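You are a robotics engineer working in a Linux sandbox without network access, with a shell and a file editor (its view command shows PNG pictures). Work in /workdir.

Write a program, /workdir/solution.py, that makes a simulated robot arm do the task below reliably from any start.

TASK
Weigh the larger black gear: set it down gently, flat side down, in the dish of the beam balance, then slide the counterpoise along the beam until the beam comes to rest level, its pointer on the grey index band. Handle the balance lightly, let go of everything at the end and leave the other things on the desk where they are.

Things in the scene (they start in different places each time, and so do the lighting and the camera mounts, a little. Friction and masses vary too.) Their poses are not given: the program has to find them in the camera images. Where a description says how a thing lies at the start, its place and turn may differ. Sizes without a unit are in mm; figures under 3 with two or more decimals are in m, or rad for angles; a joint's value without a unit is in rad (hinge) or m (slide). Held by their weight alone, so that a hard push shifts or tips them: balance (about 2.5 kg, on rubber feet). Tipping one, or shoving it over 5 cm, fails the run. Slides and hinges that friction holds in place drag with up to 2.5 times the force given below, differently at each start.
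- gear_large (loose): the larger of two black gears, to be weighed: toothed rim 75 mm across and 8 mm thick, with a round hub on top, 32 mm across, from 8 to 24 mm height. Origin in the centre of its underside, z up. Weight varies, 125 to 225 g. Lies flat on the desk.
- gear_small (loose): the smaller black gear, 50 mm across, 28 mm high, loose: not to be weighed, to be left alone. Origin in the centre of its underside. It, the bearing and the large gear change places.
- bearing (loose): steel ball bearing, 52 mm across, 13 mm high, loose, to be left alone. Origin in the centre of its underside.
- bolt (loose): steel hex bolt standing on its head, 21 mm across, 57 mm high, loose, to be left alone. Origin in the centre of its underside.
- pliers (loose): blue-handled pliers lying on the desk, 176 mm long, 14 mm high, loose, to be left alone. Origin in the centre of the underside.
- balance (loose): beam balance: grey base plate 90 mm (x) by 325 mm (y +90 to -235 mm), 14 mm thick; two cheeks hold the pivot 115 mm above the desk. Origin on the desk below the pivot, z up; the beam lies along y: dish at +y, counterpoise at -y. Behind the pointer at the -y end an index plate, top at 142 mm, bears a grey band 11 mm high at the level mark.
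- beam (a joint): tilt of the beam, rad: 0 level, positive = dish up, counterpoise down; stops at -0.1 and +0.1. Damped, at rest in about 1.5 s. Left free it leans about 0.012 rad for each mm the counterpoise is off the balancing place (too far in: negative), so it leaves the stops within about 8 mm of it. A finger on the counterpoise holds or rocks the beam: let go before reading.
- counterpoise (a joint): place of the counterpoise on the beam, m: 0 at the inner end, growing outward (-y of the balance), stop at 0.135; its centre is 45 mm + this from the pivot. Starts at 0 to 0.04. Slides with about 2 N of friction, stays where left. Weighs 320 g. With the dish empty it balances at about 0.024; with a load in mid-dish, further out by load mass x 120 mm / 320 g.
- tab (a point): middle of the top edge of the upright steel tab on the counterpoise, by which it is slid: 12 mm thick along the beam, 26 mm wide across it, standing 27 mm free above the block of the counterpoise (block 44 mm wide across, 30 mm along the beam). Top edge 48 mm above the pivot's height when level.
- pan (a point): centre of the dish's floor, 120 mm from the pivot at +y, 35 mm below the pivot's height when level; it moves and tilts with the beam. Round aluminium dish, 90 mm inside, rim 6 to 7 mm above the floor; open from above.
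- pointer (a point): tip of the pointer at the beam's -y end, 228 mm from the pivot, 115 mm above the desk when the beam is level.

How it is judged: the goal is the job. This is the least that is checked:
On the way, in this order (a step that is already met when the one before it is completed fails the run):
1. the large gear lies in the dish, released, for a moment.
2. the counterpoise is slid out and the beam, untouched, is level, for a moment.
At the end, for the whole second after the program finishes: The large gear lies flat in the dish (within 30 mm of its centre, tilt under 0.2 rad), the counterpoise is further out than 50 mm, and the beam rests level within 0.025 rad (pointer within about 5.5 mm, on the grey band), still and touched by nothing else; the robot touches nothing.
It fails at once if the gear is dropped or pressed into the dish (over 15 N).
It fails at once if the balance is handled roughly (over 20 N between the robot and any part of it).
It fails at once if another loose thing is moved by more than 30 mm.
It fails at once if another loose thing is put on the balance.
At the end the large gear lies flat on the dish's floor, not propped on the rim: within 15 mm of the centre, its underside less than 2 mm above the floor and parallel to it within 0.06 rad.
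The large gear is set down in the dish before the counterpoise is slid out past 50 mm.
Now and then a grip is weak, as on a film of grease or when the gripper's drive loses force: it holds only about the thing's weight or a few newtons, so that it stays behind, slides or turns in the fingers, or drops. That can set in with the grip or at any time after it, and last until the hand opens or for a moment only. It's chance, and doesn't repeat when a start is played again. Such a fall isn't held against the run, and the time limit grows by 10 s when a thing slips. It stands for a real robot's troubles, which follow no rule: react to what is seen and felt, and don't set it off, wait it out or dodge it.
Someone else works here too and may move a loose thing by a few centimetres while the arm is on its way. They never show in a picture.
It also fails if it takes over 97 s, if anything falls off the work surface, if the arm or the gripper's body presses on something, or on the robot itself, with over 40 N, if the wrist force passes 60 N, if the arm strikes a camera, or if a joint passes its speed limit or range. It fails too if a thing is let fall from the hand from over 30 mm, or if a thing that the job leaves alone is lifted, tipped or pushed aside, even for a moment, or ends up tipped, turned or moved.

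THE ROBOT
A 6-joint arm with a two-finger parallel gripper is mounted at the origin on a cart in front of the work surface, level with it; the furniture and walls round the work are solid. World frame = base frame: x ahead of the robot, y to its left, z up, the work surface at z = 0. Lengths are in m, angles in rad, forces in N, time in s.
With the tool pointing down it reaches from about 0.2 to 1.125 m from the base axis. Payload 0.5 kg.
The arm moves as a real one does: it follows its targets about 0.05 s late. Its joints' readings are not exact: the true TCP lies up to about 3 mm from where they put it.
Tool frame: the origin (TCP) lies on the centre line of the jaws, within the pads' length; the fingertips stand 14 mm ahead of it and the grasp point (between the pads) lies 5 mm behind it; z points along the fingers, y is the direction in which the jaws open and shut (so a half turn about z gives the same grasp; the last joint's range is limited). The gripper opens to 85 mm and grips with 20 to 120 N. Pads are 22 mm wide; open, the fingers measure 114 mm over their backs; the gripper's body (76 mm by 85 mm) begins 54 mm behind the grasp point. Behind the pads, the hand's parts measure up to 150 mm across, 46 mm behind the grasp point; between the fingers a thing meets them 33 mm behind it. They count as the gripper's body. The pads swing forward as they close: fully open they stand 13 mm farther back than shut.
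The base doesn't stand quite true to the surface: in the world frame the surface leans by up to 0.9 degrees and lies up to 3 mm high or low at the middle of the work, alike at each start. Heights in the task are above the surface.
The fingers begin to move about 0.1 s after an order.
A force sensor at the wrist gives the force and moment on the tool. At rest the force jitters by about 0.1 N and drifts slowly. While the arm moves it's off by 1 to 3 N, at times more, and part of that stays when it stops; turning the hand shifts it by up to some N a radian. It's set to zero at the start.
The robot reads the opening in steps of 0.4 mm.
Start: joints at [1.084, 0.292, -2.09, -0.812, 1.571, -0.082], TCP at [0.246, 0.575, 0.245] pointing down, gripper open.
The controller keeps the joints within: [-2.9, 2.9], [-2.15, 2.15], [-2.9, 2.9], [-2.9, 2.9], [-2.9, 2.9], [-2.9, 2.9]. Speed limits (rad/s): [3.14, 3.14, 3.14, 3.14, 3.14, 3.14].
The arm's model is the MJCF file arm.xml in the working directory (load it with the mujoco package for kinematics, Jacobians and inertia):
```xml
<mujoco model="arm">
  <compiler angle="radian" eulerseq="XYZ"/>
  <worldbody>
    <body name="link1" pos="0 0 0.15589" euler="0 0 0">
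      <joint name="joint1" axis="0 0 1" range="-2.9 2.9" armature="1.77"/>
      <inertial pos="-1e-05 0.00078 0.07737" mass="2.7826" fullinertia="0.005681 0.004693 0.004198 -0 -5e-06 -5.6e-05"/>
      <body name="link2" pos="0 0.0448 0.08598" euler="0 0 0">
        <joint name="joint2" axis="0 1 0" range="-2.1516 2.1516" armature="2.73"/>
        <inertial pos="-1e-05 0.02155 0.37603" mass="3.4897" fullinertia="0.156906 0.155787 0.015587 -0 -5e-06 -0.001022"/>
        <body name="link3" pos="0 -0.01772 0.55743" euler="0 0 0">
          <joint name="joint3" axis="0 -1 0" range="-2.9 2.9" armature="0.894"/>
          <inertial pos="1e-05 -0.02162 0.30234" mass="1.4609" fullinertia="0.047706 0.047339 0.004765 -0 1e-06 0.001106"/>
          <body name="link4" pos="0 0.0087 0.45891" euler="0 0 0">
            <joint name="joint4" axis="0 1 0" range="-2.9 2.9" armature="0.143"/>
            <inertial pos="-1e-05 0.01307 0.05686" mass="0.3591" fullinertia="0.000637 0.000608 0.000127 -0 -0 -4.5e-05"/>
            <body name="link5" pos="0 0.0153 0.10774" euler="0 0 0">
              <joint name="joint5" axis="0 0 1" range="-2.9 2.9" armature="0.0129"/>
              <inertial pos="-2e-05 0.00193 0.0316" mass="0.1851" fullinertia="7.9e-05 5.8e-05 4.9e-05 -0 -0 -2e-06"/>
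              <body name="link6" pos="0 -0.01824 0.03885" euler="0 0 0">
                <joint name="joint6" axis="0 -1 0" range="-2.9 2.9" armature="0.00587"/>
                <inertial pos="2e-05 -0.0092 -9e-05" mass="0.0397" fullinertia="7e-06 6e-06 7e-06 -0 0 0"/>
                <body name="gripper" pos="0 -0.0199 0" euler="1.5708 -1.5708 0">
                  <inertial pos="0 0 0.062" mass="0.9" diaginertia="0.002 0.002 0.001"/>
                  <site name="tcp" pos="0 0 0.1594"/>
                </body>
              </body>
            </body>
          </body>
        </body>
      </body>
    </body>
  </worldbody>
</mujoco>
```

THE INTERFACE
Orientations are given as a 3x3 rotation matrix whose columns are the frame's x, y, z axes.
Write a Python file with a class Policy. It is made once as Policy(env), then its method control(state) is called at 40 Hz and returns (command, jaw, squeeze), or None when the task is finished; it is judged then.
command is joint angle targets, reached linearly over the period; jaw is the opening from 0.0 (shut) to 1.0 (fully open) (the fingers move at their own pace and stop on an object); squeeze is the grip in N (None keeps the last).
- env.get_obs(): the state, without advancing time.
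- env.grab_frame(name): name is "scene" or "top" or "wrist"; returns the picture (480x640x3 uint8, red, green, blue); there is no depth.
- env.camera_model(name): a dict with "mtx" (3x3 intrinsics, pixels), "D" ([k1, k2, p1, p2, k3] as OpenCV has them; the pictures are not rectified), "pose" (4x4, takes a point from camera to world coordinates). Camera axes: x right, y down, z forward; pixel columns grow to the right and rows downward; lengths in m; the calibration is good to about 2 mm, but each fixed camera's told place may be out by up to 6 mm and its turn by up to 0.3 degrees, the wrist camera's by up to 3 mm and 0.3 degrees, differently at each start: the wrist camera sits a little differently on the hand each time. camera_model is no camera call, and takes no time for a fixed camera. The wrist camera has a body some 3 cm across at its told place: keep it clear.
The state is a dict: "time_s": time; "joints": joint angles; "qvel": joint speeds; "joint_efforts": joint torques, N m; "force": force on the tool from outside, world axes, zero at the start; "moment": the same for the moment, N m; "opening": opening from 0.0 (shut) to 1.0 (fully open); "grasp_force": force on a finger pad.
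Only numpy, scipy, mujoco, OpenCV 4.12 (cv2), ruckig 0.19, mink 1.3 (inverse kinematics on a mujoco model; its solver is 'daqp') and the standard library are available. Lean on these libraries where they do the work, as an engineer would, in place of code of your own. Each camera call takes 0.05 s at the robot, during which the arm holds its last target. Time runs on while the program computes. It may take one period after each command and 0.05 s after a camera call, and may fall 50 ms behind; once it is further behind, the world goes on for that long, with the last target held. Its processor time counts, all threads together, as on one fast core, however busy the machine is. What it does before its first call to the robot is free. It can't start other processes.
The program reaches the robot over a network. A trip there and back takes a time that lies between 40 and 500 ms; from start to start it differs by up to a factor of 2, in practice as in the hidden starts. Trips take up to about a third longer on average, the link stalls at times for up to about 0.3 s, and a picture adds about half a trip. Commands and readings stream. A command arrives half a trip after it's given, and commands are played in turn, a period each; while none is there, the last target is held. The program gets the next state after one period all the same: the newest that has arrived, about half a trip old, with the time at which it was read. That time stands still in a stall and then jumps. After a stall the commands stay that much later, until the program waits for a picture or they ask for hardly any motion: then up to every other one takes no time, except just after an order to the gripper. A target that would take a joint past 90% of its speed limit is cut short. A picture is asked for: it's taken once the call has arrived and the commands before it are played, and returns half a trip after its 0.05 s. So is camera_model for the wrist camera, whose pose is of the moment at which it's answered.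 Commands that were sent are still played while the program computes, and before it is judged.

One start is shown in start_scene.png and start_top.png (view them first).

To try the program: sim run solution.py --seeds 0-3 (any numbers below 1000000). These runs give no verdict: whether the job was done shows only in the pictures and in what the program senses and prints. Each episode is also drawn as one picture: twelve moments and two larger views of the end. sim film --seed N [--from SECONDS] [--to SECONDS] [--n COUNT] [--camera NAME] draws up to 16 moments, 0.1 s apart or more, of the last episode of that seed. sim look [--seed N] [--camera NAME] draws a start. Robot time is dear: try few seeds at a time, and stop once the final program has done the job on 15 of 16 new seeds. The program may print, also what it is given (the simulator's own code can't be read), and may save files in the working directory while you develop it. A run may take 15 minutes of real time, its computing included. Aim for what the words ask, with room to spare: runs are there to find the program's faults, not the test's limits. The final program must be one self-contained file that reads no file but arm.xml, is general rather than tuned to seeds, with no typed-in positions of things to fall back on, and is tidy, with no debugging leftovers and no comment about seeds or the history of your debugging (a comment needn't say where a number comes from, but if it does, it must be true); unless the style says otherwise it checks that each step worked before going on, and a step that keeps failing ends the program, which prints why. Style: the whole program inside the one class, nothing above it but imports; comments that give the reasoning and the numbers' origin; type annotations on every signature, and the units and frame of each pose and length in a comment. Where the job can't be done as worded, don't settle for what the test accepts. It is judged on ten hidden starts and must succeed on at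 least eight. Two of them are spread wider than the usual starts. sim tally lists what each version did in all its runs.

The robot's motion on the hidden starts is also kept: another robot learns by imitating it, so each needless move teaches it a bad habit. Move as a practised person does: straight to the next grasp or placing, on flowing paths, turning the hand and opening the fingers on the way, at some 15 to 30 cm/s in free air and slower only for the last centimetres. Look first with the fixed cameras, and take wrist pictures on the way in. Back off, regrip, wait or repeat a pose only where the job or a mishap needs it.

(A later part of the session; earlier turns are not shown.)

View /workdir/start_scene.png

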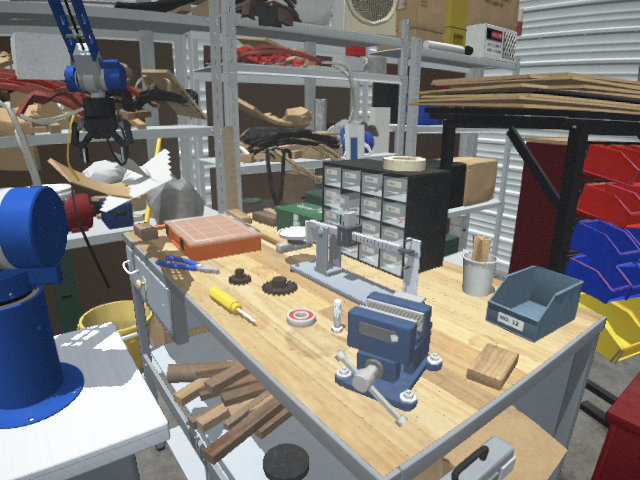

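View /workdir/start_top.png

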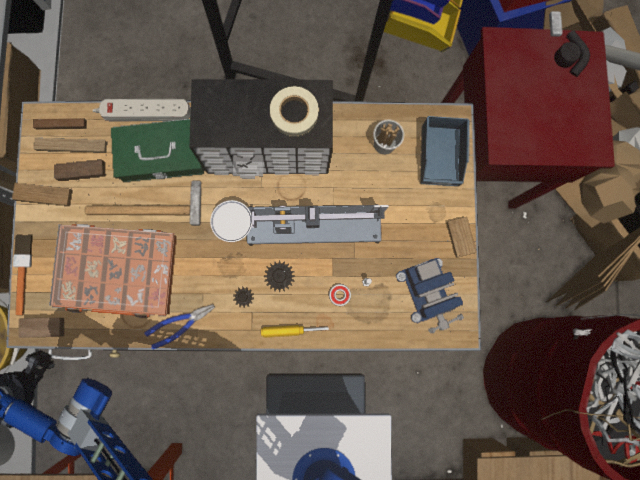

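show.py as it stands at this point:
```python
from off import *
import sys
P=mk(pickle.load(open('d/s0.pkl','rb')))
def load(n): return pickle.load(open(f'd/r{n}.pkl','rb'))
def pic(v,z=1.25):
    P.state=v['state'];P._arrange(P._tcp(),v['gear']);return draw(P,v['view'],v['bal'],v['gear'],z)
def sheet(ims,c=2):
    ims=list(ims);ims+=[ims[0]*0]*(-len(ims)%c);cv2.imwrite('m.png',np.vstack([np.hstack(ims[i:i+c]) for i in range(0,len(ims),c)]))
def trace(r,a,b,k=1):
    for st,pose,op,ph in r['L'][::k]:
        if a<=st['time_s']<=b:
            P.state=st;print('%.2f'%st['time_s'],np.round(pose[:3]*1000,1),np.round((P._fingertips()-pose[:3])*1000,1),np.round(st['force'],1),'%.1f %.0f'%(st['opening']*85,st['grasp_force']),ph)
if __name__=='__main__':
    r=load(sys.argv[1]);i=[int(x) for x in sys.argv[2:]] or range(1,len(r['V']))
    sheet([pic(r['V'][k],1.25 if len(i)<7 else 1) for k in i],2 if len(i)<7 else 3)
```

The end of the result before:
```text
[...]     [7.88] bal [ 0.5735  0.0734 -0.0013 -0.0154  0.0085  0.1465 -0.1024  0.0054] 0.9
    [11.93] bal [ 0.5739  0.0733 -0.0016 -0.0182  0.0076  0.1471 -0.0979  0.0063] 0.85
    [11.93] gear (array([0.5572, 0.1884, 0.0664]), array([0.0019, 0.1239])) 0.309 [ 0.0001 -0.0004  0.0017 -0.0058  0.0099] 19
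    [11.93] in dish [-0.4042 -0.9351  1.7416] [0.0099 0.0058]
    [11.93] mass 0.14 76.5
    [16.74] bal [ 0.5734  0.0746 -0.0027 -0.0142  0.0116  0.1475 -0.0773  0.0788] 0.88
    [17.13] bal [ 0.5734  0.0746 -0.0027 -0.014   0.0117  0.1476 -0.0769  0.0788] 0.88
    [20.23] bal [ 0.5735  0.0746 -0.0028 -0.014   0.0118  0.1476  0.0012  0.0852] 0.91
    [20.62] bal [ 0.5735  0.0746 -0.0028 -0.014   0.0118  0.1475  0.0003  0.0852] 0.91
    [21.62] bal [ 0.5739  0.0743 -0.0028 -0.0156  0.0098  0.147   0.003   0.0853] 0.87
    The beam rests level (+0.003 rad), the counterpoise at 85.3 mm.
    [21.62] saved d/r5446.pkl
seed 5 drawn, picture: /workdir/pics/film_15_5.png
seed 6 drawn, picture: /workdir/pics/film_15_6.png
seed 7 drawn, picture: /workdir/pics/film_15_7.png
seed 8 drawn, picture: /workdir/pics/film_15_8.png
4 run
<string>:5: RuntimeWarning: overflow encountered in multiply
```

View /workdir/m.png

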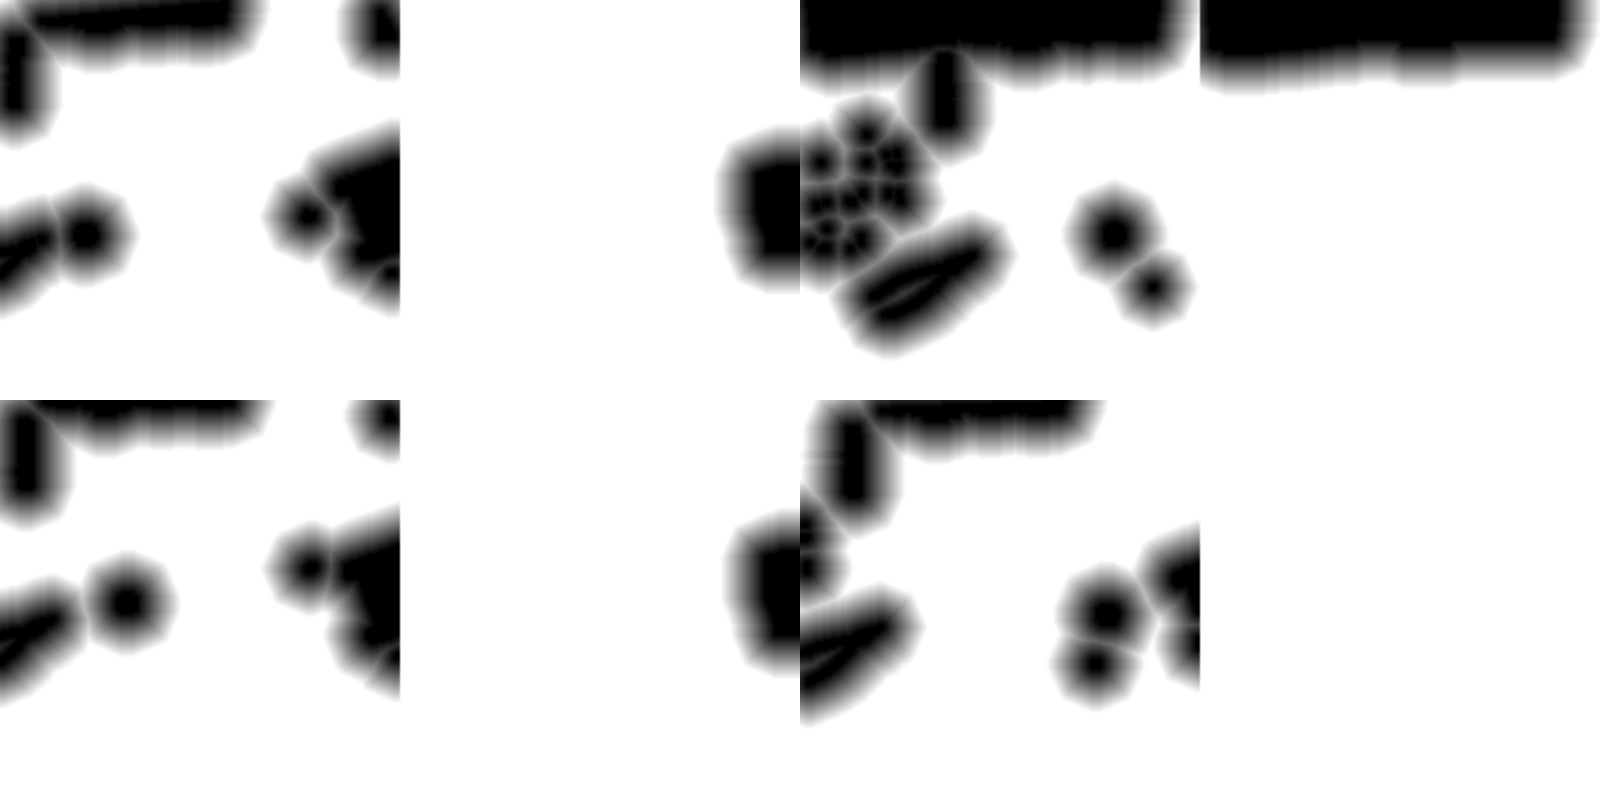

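```bash
cd /workdir; python3 -c "
from show import *
r=load(4007);trace(r,4.4,5.8,1);trace(r,9.2,11,2)
sheet([pic(r['V'][1]),pic(r['V'][4]),pic(load(4458)['V'][2]),pic(load(5446)['V'][2])])"; sim film --seed 7 --from 4.4 --to 5.9 --n 16 --camera wrist
```

View /workdir/m.png

```text
4.40 [525.5 209.3  11.7] [ 0.  -0.  -0.3] [-1.8  0.6  2.2] 29.9 5 _pick/_wait
4.42 [525.5 209.3  11.7] [ 0.   0.  -0.2] [-1.5 -0.7  2.1] 28.7 24 _place/_fly/_move
4.44 [525.5 209.3  11.8] [ 0.1  0.  -0.3] [-3.1  0.2  8.5] 28.7 25 _place/_fly/_move
4.47 [525.5 209.3  12.1] [ 0.1  0.  -0.6] [-3.2  0.   8.3] 28.7 25 _place/_fly/_move
4.49 [525.5 209.3  12.5] [ 0.   0.  -1.1] [-3.1  0.1  8.2] 28.7 25 _place/_fly/_move
4.53 [525.5 209.3  13.3] [ 0.   0.  -1.9] [-3.2 -0.   8.2] 28.7 25 _place/_fly/_move
4.55 [525.5 209.3  14.5] [ 0.1  0.  -3. ] [-3.2  0.   8.3] 28.7 25 _place/_fly/_move
4.58 [525.5 209.3  16.2] [ 0.   0.  -4.7] [-3.3  0.1  8.3] 28.7 25 _place/_fly/_move
4.60 [525.5 209.3  18.3] [ 0.   0.  -6.8] [-3.3  0.   8.3] 28.7 25 _place/_fly/_move
4.62 [525.5 209.3  21. ] [ 0.1  0.  -9.5] [-3.4  0.   8.3] 28.7 25 _place/_fly/_move
4.65 [525.5 209.3  24.1] [  0.1   0.  -12.6] [-3.2 -0.   8.3] 28.7 25 _place/_fly/_move
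4.67 [525.5 209.3  27.8] [  0.    0.1 -16.2] [-1.7  0.3  3.8] 28.7 24 _place/_fly/_move
4.69 [525.5 209.3  31.9] [ -0.2  -0.1 -20.2] [ 0.9 -0.2 -1.7] 28.7 25 _place/_fly/_move
4.72 [525.5 209.3  36.6] [ -1.2  -0.4 -24. ] [ 0.4 -0.1 -2.2] 28.7 25 _place/_fly/_move
4.75 [525.5 209.3  41.7] [ -1.9  -0.7 -27.7] [-0.3  0.2 -3.1] 28.7 25 _place/_fly/_move
4.78 [525.5 209.3  47.4] [ -2.4  -0.9 -31.1] [-0.6  0.8 -3.1] 28.7 25 _place/_fly/_move
4.79 [525.5 209.3  53.4] [ -2.6  -0.9 -35.2] [-1.1  0.9 -2.2] 28.7 25 _place/_fly/_move
4.82 [525.5 209.2  59.8] [ -2.7  -0.9 -38. ] [-1.   0.3 -2.1] 28.7 25 _place/_fly/_move
4.85 [525.5 209.2  66.5] [ -3.   -1.  -38.9] [-0.7  0.1 -3.2] 28.7 25 _place/_fly/_move
4.88 [525.5 209.2  73.3] [ -3.3  -1.1 -41. ] [-0.8 -0.4 -3. ] 28.7 25 _place/_fly/_move
4.89 [525.5 209.1  80.3] [ -3.5  -1.1 -44.5] [-1.4 -0.5 -2.5] 28.7 25 _place/_fly/_move
4.92 [525.5 209.1  87.3] [ -4.   -1.2 -46. ] [-0.9 -1.1 -1.8] 28.7 25 _place/_fly/_move
4.95 [525.5 209.   94.3] [ -5.   -1.5 -45.1] [ 0.2 -0.3 -1.4] 28.7 25 _place/_fly/_move
4.97 [525.5 208.9 101.2] [ -5.5  -1.6 -48. ] [-0.3  0.3 -0.8] 28.7 25 _place/_fly/_move
5.00 [525.5 208.7 108.2] [ -6.   -1.5 -46. ] [0.1 1.4 3.4] 26.7 23 _place/_fly/_move
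5.03 [525.5 208.6 115.1] [ -6.   -1.4 -45.9] [-0.2  0.8  0.2] 22.7 0 _place/_fly/_move
5.05 [525.5 208.4 121. ] [ -6.   -1.4 -44.8] [-0.4  1.1 -1.1] 18.7 0 _place/_fly/_move
5.08 [525.5 208.3 126.1] [ -5.8  -1.3 -42.6] [-0.1  1.6  0.7] 14.7 0 _place/_fly/_move
5.10 [525.5 208.1 130.1] [ -5.7  -1.2 -39.6] [0.1 1.  0.6] 10.7 0 _place/_fly/_move
5.12 [525.5 208.  133.3] [ -5.6  -1.1 -37.9] [-0.2  1.   0.3] 8.0 0 _place/_fly/_move
5.15 [525.5 207.9 135.5] [ -5.4  -1.1 -30.8] [ 0.7 -1.5 -0.8] 2.4 0 _place/_fly/_move
5.17 [525.5 207.8 136.8] [ -5.2  -1.1 -27.5] [ 0.3 -2.  -1.5] 0.8 0 _place/_fly/_move
5.20 [525.5 207.8 137.2] [ -4.6  -1.1 -19.6] [ 0.2 -0.7  0.9] 0.0 0 _place/_fly/_move
5.22 [525.5 207.8 137.3] [ -4.3  -1.1 -15.9] [ 0.3 -1.4  1.7] 0.0 0 _recover/_move
5.25 [525.5 207.8 137.3] [ -3.7  -1.1 -10. ] [ 1.2 -0.5  2.3] 0.0 0 _recover/_move
5.28 [525.5 207.8 137.6] [-3.3 -1.1 -7. ] [ 0.1 -0.9  1.1] 0.0 0 _recover/_move
5.30 [525.5 207.8 138.1] [-3.  -1.1 -5.2] [-0.6 -1.2  0.7] 0.0 0 _recover/_move
5.32 [525.5 207.8 138.9] [-2.8 -1.1 -5.1] [-0.6 -0.6  0.9] 0.0 0 _recover/_move
5.35 [525.5 207.8 140. ] [-2.6 -1.1 -5.4] [ 0.2 -0.5  0.3] 0.0 0 _recover/_move
5.38 [525.5 207.8 141.5] [-2.6 -1.1 -6.9] [ 0.2 -0.3 -0.2] 0.0 0 _recover/_move
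5.40 [525.5 207.8 143.2] [-2.8 -1.1 -8.7] [ 0.1 -0.2 -0.5] 0.4 0 _recover/_move
5.42 [525.5 207.8 145.1] [ -2.9  -1.2 -10.6] [ 0.   0.  -0.1] 2.4 0 _recover/_move
5.44 [525.5 207.8 147.1] [ -3.   -1.2 -12.5] [ 0.1  0.1 -1. ] 6.0 0 _recover/_move
5.47 [525.5 207.8 149.1] [ -3.2  -1.2 -13.8] [ 0.1  0.6 -1. ] 10.7 0 _recover/_move
5.49 [525.5 207.8 151. ] [ -3.2  -1.3 -15.1] [-0.2  0.3 -1.2] 13.1 0 _recover/_move
5.53 [525.5 207.8 152.7] [ -3.   -1.2 -14.8] [-0.2  0.7 -0. ] 18.3 0 _recover/_move
5.55 [525.5 207.8 154.2] [ -2.8  -1.1 -14.4] [-0.5  0.3 -0.7] 21.9 0 _recover/_move
5.57 [525.5 207.8 155.5] [ -2.6  -1.  -14.1] [ 0.1  0.6 -1.3] 24.3 0 _recover/_move
5.60 [525.5 207.8 156.3] [ -2.   -0.8 -11.8] [ 0.2 -0.  -1.7] 29.5 0 _recover/_move
5.62 [525.5 207.8 156.8] [ -1.7  -0.7 -10.6] [-0.2 -0.1 -0.6] 31.9 0 _recover/_move
5.64 [525.5 207.8 157.1] [-1.3 -0.6 -8.4] [ 0.6  0.1 -0.5] 35.4 0 _recover/_move
5.67 [525.5 207.8 157.2] [-0.9 -0.4 -6.2] [ 0.5 -0.7 -0.5] 39.4 0 _recover/_move
5.69 [525.5 207.8 157.2] [-0.5 -0.3 -4.1] [ 0.5 -0.2 -0.6] 43.0 0 _recover/_move
5.72 [525.5 207.8 157.2] [-0.1 -0.2 -1.8] [-0.6  0.3  0.3] 47.4 0 _recover/_move
5.74 [525.5 207.8 157.2] [ 0.1 -0.1 -1. ] [-0.4  0.1  0.7] 47.8 0 _recover/_wait
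5.78 [525.5 207.8 157.2] [ 0.3 -0.   0.2] [-0.6  0.2  0.6] 48.2 0 _recover/_wait
5.80 [525.5 207.8 157.2] [0.4 0.  0.6] [-0.3  0.2  0.3] 48.2 0 _recover/_wait
9.24 [518.8 200.5  11.9] [-0.4  0.1 -0.6] [-3.3  0.1  8.4] 28.7 24 _place/_fly/_move
9.28 [518.8 200.5  13.1] [-0.4  0.1 -1.9] [-3.2  0.2  8.1] 28.7 24 _place/_fly/_move
9.34 [518.8 200.5  16. ] [-0.4  0.1 -4.7] [-3.3  0.1  8.2] 28.7 24 _place/_fly/_move
9.38 [518.8 200.5  20.8] [-0.4  0.1 -9.5] [-3.3  0.2  8.2] 28.7 24 _place/_fly/_move
9.44 [518.8 200.5  27.6] [ -0.4   0.1 -16.2] [ 0.7  0.1 -0.4] 28.7 25 _place/_fly/_move
9.48 [518.8 200.5  36.4] [ -1.6  -0.3 -24.5] [-1.3 -0.8 -2.8] 28.7 25 _place/_fly/_move
9.54 [518.8 200.5  47.2] [ -2.5  -0.5 -31. ] [ 0.2  0.8 -3.3] 28.7 25 _place/_fly/_move
9.59 [518.8 200.5  59.6] [ -2.4  -0.5 -36.4] [-0.5  1.5 -2.9] 28.7 25 _place/_fly/_move
9.64 [518.8 200.4  73.1] [ -2.6  -0.5 -40.7] [-0.3  1.2 -1.8] 28.7 25 _place/_fly/_move
9.68 [518.8 200.3  87.1] [ -3.1  -0.6 -45.6] [-0.4  1.4 -2.6] 28.7 25 _place/_fly/_move
9.74 [518.9 200.2 101. ] [ -4.4  -0.9 -45.3] [ 0.  -0.2 -2.4] 28.7 25 _place/_fly/_move
9.79 [518.9 199.9 114.9] [ -5.4  -1.  -45.7] [-0.4  1.  -2.1] 28.7 25 _place/_fly/_move
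9.83 [518.9 199.5 128.5] [ -5.7  -0.6 -47.7] [-0.5  0.6 -1.9] 28.7 25 _place/_fly/_move
9.89 [518.9 199.  141.8] [ -6.    0.6 -44.7] [ 0.6  2.5 -3.4] 28.7 25 _place/_fly/_move
9.93 [519.  198.3 154.6] [ -6.    1.5 -45.9] [ 1.  -2.5 -4.2] 28.7 25 _place/_fly/_move
9.98 [519.  197.4 166.6] [ -6.4   2.7 -44.3] [ 0.   3.5 -2.7] 28.7 25 _place/_fly/_move
10.03 [519.1 196.4 177.4] [ -6.1   3.5 -41.5] [-1.6  2.  -2.1] 28.7 25 _place/_fly/_move
10.09 [519.1 195.1 187. ] [ -5.9   4.4 -35.9] [ 0.1  0.1 -2.2] 28.7 25 _place/_fly/_move
10.14 [519.2 193.8 195.2] [ -5.7   5.2 -32.3] [ 0.   0.4 -1.6] 28.7 25 _place/_fly/_move
10.18 [519.3 192.3 202.4] [ -5.6   6.  -30.3] [-1.3  0.7 -1.3] 28.7 25 _place/_fly/_move
10.24 [519.4 190.8 208.5] [ -5.4   6.3 -25.2] [-0.2  1.3 -1.4] 28.7 25 _place/_fly/_move
10.28 [519.5 189.2 213.7] [ -5.3   6.8 -23.6] [-0.3  1.3 -0.9] 28.7 25 _place/_fly/_move
10.33 [519.6 187.6 218.3] [ -5.1   7.1 -21.1] [-0.9 -0.2 -2.5] 28.7 25 _place/_fly/_move
10.39 [519.6 186.  222.2] [ -5.    7.  -18.1] [-1.3 -1.5  0.2] 28.7 25 _place/_fly/_move
10.44 [519.7 184.3 225.7] [ -5.    7.1 -16.7] [ 0.6 -1.  -1.2] 28.7 25 _place/_fly/_move
10.48 [519.8 182.7 228.8] [ -4.9   7.5 -16.2] [ 0.3 -1.4 -1.3] 28.7 25 _place/_fly/_move
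10.53 [519.9 181.  231.5] [ -4.9   7.5 -15.1] [-0.1 -1.8  0.4] 28.7 25 _place/_fly/_move
10.59 [520.  179.3 233.9] [ -4.8   7.3 -13.7] [ 0.6 -0.   0.2] 28.7 25 _place/_fly/_move
10.63 [520.1 177.7 236.1] [ -4.8   7.6 -13.5] [-2.1 -0.   0.7] 28.7 25 _place/_fly/_move
10.69 [520.2 176.  238.1] [ -4.8   7.3 -12.4] [-2.1  0.8 -0.3] 28.7 25 _place/_fly/_move
10.73 [520.3 174.3 239.8] [ -4.7   7.7 -12.2] [-1.   0.5 -1.1] 28.7 25 _place/_fly/_move
10.79 [520.4 172.6 241.3] [ -4.6   7.4 -11.3] [-0.9 -0.  -1.2] 28.7 25 _place/_fly/_move
10.84 [520.5 170.9 242.6] [ -4.3   7.5 -10.5] [-1.5  0.   0.1] 28.7 25 _place/_fly/_move
10.88 [520.6 169.2 243.8] [-3.6  7.9 -9.7] [-0.8  0.4 -0.9] 28.7 25 _place/_fly/_move
10.93 [520.7 167.5 244.8] [-2.8  8.1 -8.2] [ 0.4  0.4 -2.5] 28.7 25 _place/_fly/_move
10.98 [520.8 165.8 245.5] [-1.7  8.3 -6.7] [ 1.9  0.4 -1.8] 28.7 25 _place/_fly/_move
picture: /workdir/pics/part_0_7.png
```

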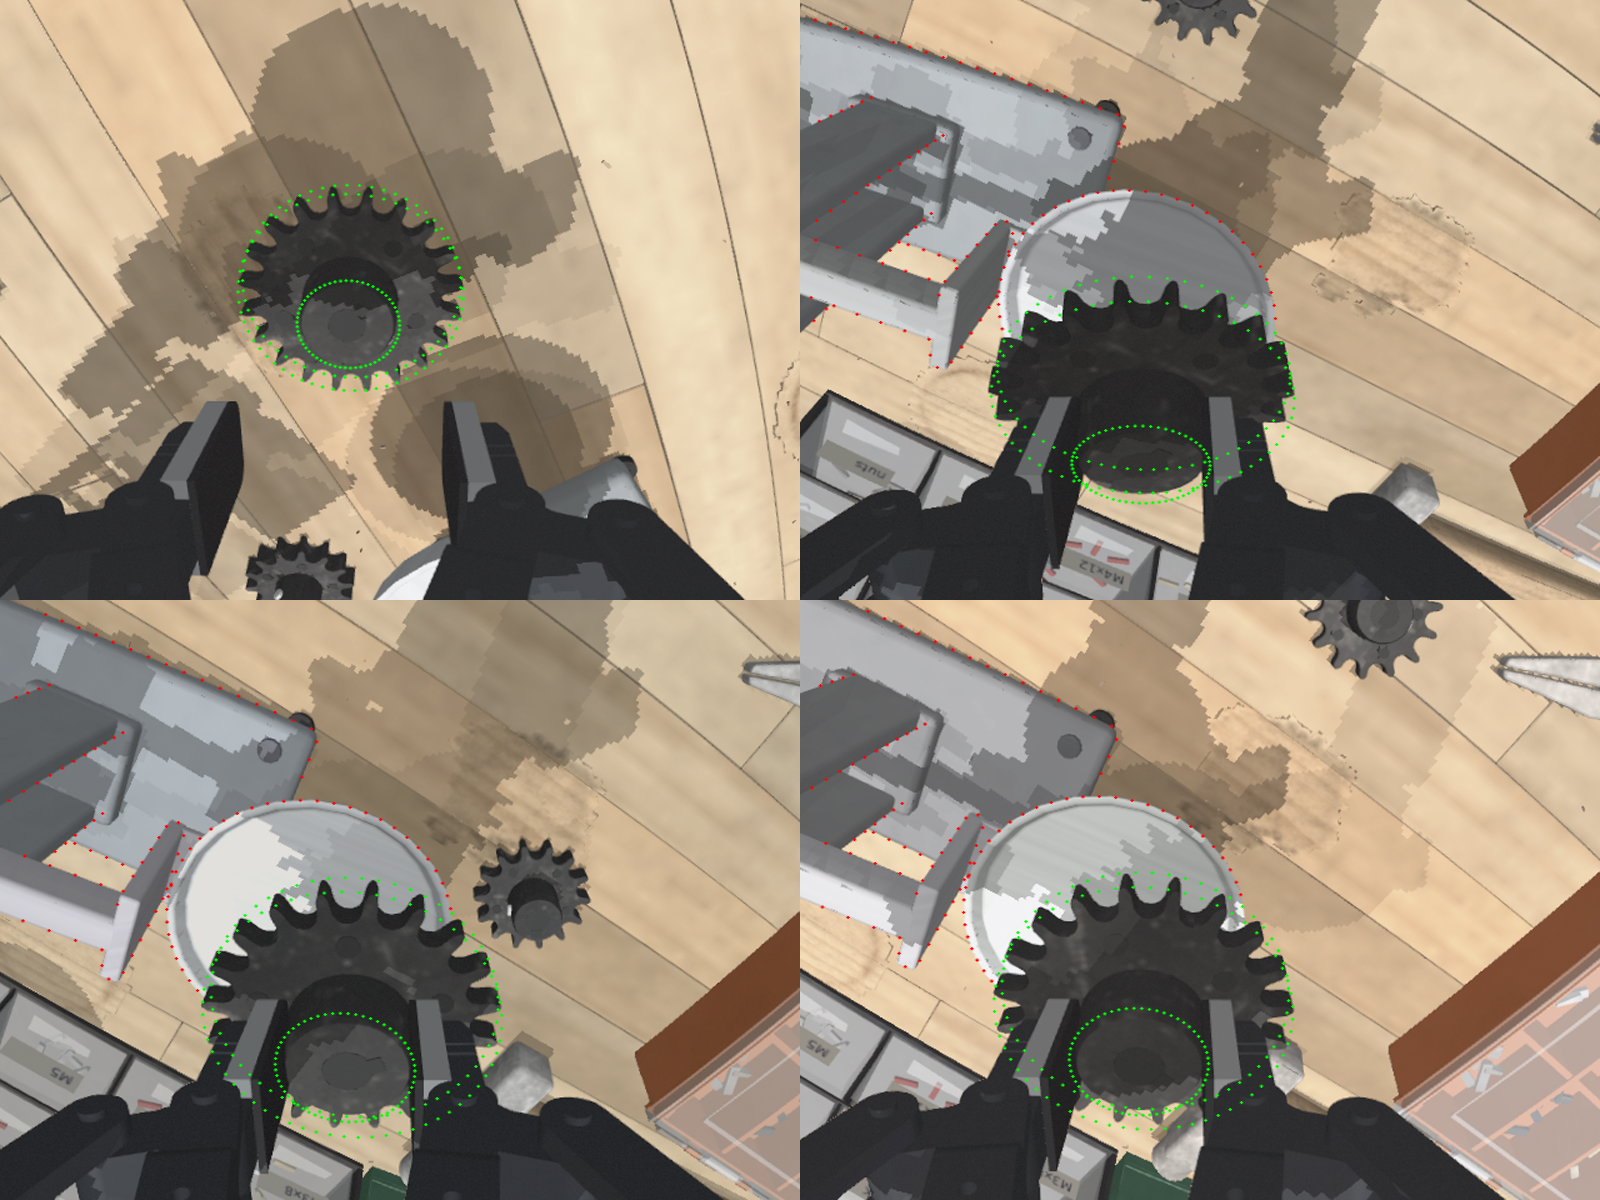

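View /workdir/pics/part_0_7.png

```bash
cd /workdir; sim film --seed 7 --from 9.3 --to 12.3 --n 16 --camera wrist; sim tally
```

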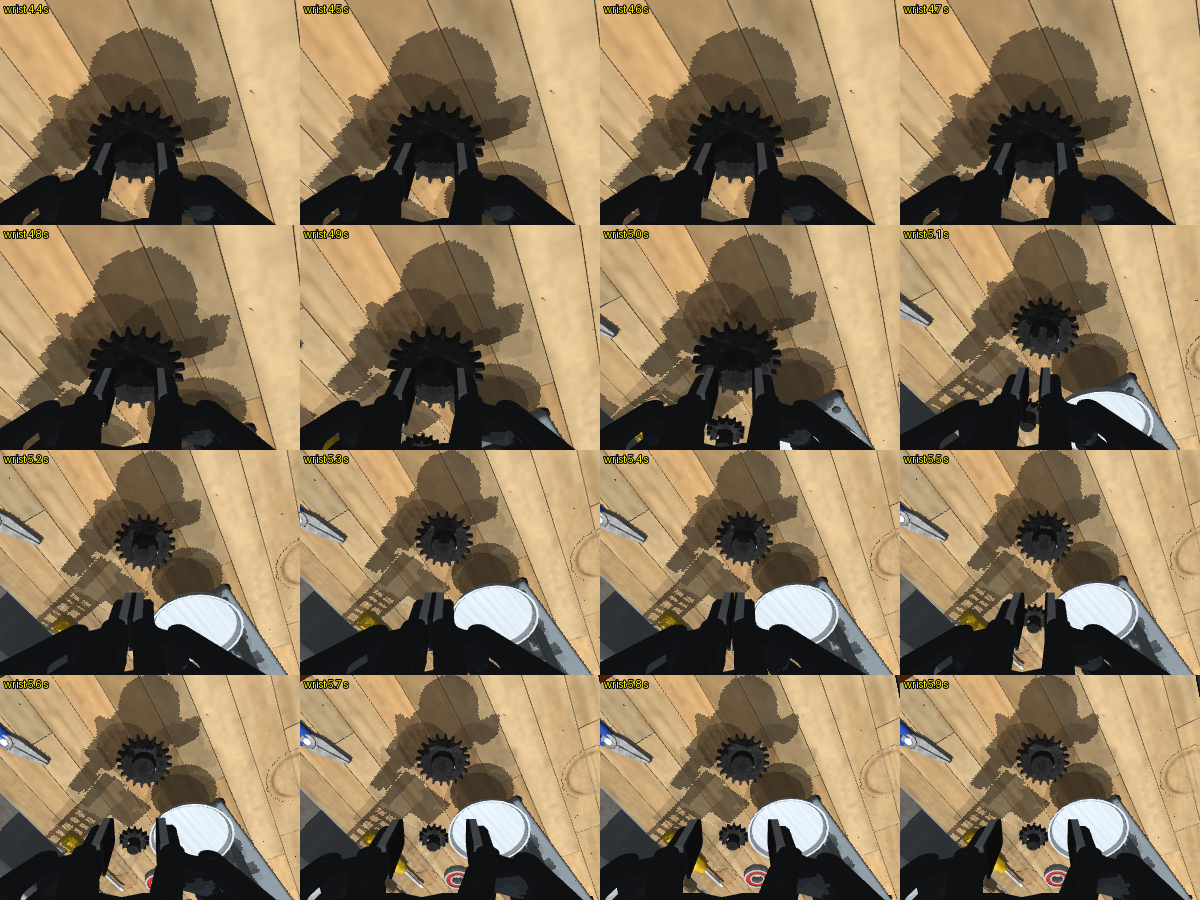

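```text
picture: /workdir/pics/part_1_7.png
version 1, probe.py: 2 runs, on seeds 0-1; peak wrist force 0 N, highest fall 0 mm, largest shift of a thing to be left alone 0 mm
version 2, probe.py: 1 runs, on seeds 0; peak wrist force 2 N, highest fall 0 mm, largest shift of a thing to be left alone 0 mm
version 3, dev.py: 1 runs, on seeds 0; peak wrist force 1 N, highest fall 0 mm, largest shift of a thing to be left alone 0 mm
version 4, dev.py: 1 runs, on seeds 0; peak wrist force 9 N, highest fall 0 mm, largest shift of a thing to be left alone 0 mm
version 5, dev.py: 1 runs, on seeds 0; peak wrist force 7 N, highest fall 0 mm, largest shift of a thing to be left alone 0 mm
version 6, dev.py: 1 runs, on seeds 0; peak wrist force 7 N, highest fall 0 mm, largest shift of a thing to be left alone 0 mm
version 7, dev.py: 4 runs, on seeds 1-4; peak wrist force 11 N, highest fall 0 mm, largest shift of a thing to be left alone 0 mm
version 8, dev.py: 4 runs, on seeds 5-8; peak wrist force 9 N, highest fall 32 mm, largest shift of a thing to be left alone 0 mm
The program as it stands hasn't run.
```

View /workdir/pics/part_1_7.png

```bash
cd /workdir; python3 -c "
from show import *
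for n in (2984,781,3274,5817,2708,6665,4458,4007,5446):
    r=load(n);V=r['V'];k=[i for i,v in enumerate(V) if v['name']=='wrist' and v['bal'] is not None][0]
    st=[l[0] for l in r['L'] if l[3]=='_pick/_wait'][-1];P.state=st;a=np.linalg.inv(P._tcp())@V[k-1]['gear'];P.state=V[k]['state'];b=np.linalg.inv(P._tcp())@V[k]['gear']
    print(n,a[:3,3]*1000,b[:3,3]*1000,a[:2,2],b[:2,2],round(V[k]['state']['opening']*85,1))
ims=[]
for n,k in ((2984,2),(5817,2),(4458,2),(4007,4)):
    im=load(n)['V'][k]['view']['image'][260:440,160:400,::-1];ims.append(cv2.resize(((im/255.)**.4*255).astype('u1'),None,fx=3.5,fy=3.5,interpolation=2))
sheet(ims)"
```

View /workdir/m.png

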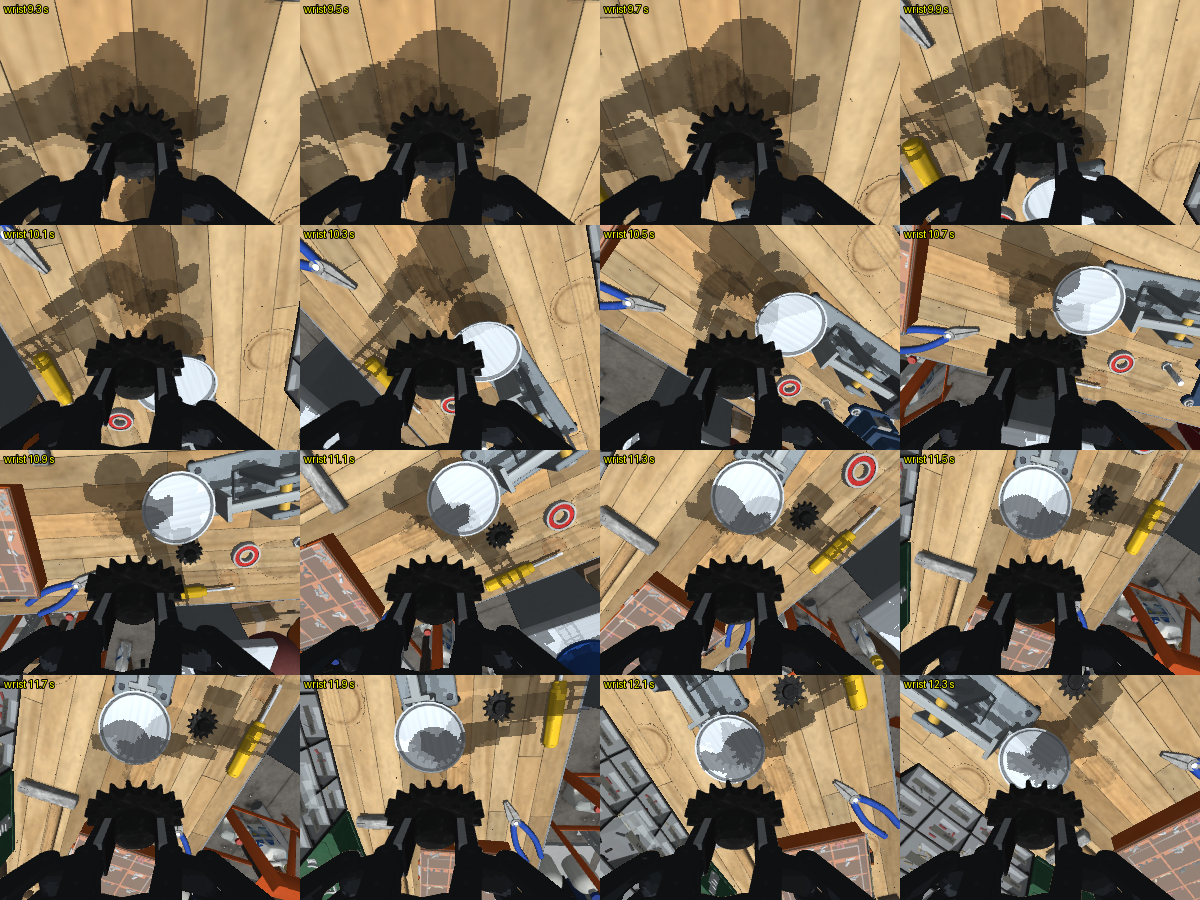

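```text
2984 [ 2.5153  0.2329 25.7714] [ 1.1473  1.0508 26.6727] [-0.2171  0.    ] [-0.2035  0.0114] 28.3
781 [ 2.6317 -0.2303 25.7962] [ 2.2629 -1.7006 27.1224] [-0.2174  0.0009] [-0.2359 -0.0049] 27.9
3274 [ 2.4556  0.0984 25.7089] [ 1.1878  0.9772 25.6438] [-0.2172  0.0004] [-0.2369 -0.0118] 28.3
5817 [ 2.496  -0.1532 25.6495] [ 2.9066  1.0612 31.8283] [-0.2171  0.0005] [-0.2701 -0.0379] 25.9
2708 [ 2.4073  0.1553 25.7813] [-0.1346  0.2822 25.5094] [-0.2169 -0.0004] [-0.2222  0.004 ] 29.1
6665 [ 2.588   0.0113 25.7639] [ 1.8759  1.3447 25.9344] [-0.2173 -0.0006] [-0.2149 -0.0121] 29.5
4458 [ 2.5725  0.1481 25.816 ] [ 0.2035  1.5503 24.5752] [-0.2172 -0.001 ] [-0.1439 -0.0351] 28.3
4007 [ 2.8556  0.4143 25.7879] [ 6.304  -0.6849 24.8847] [-0.2187 -0.0004] [-0.4233  0.0163] 28.7
5446 [ 2.8116 -0.2553 25.7782] [ 1.5075 -0.6752 25.7125] [-0.2179  0.0005] [-0.1638 -0.001 ] 29.1
```

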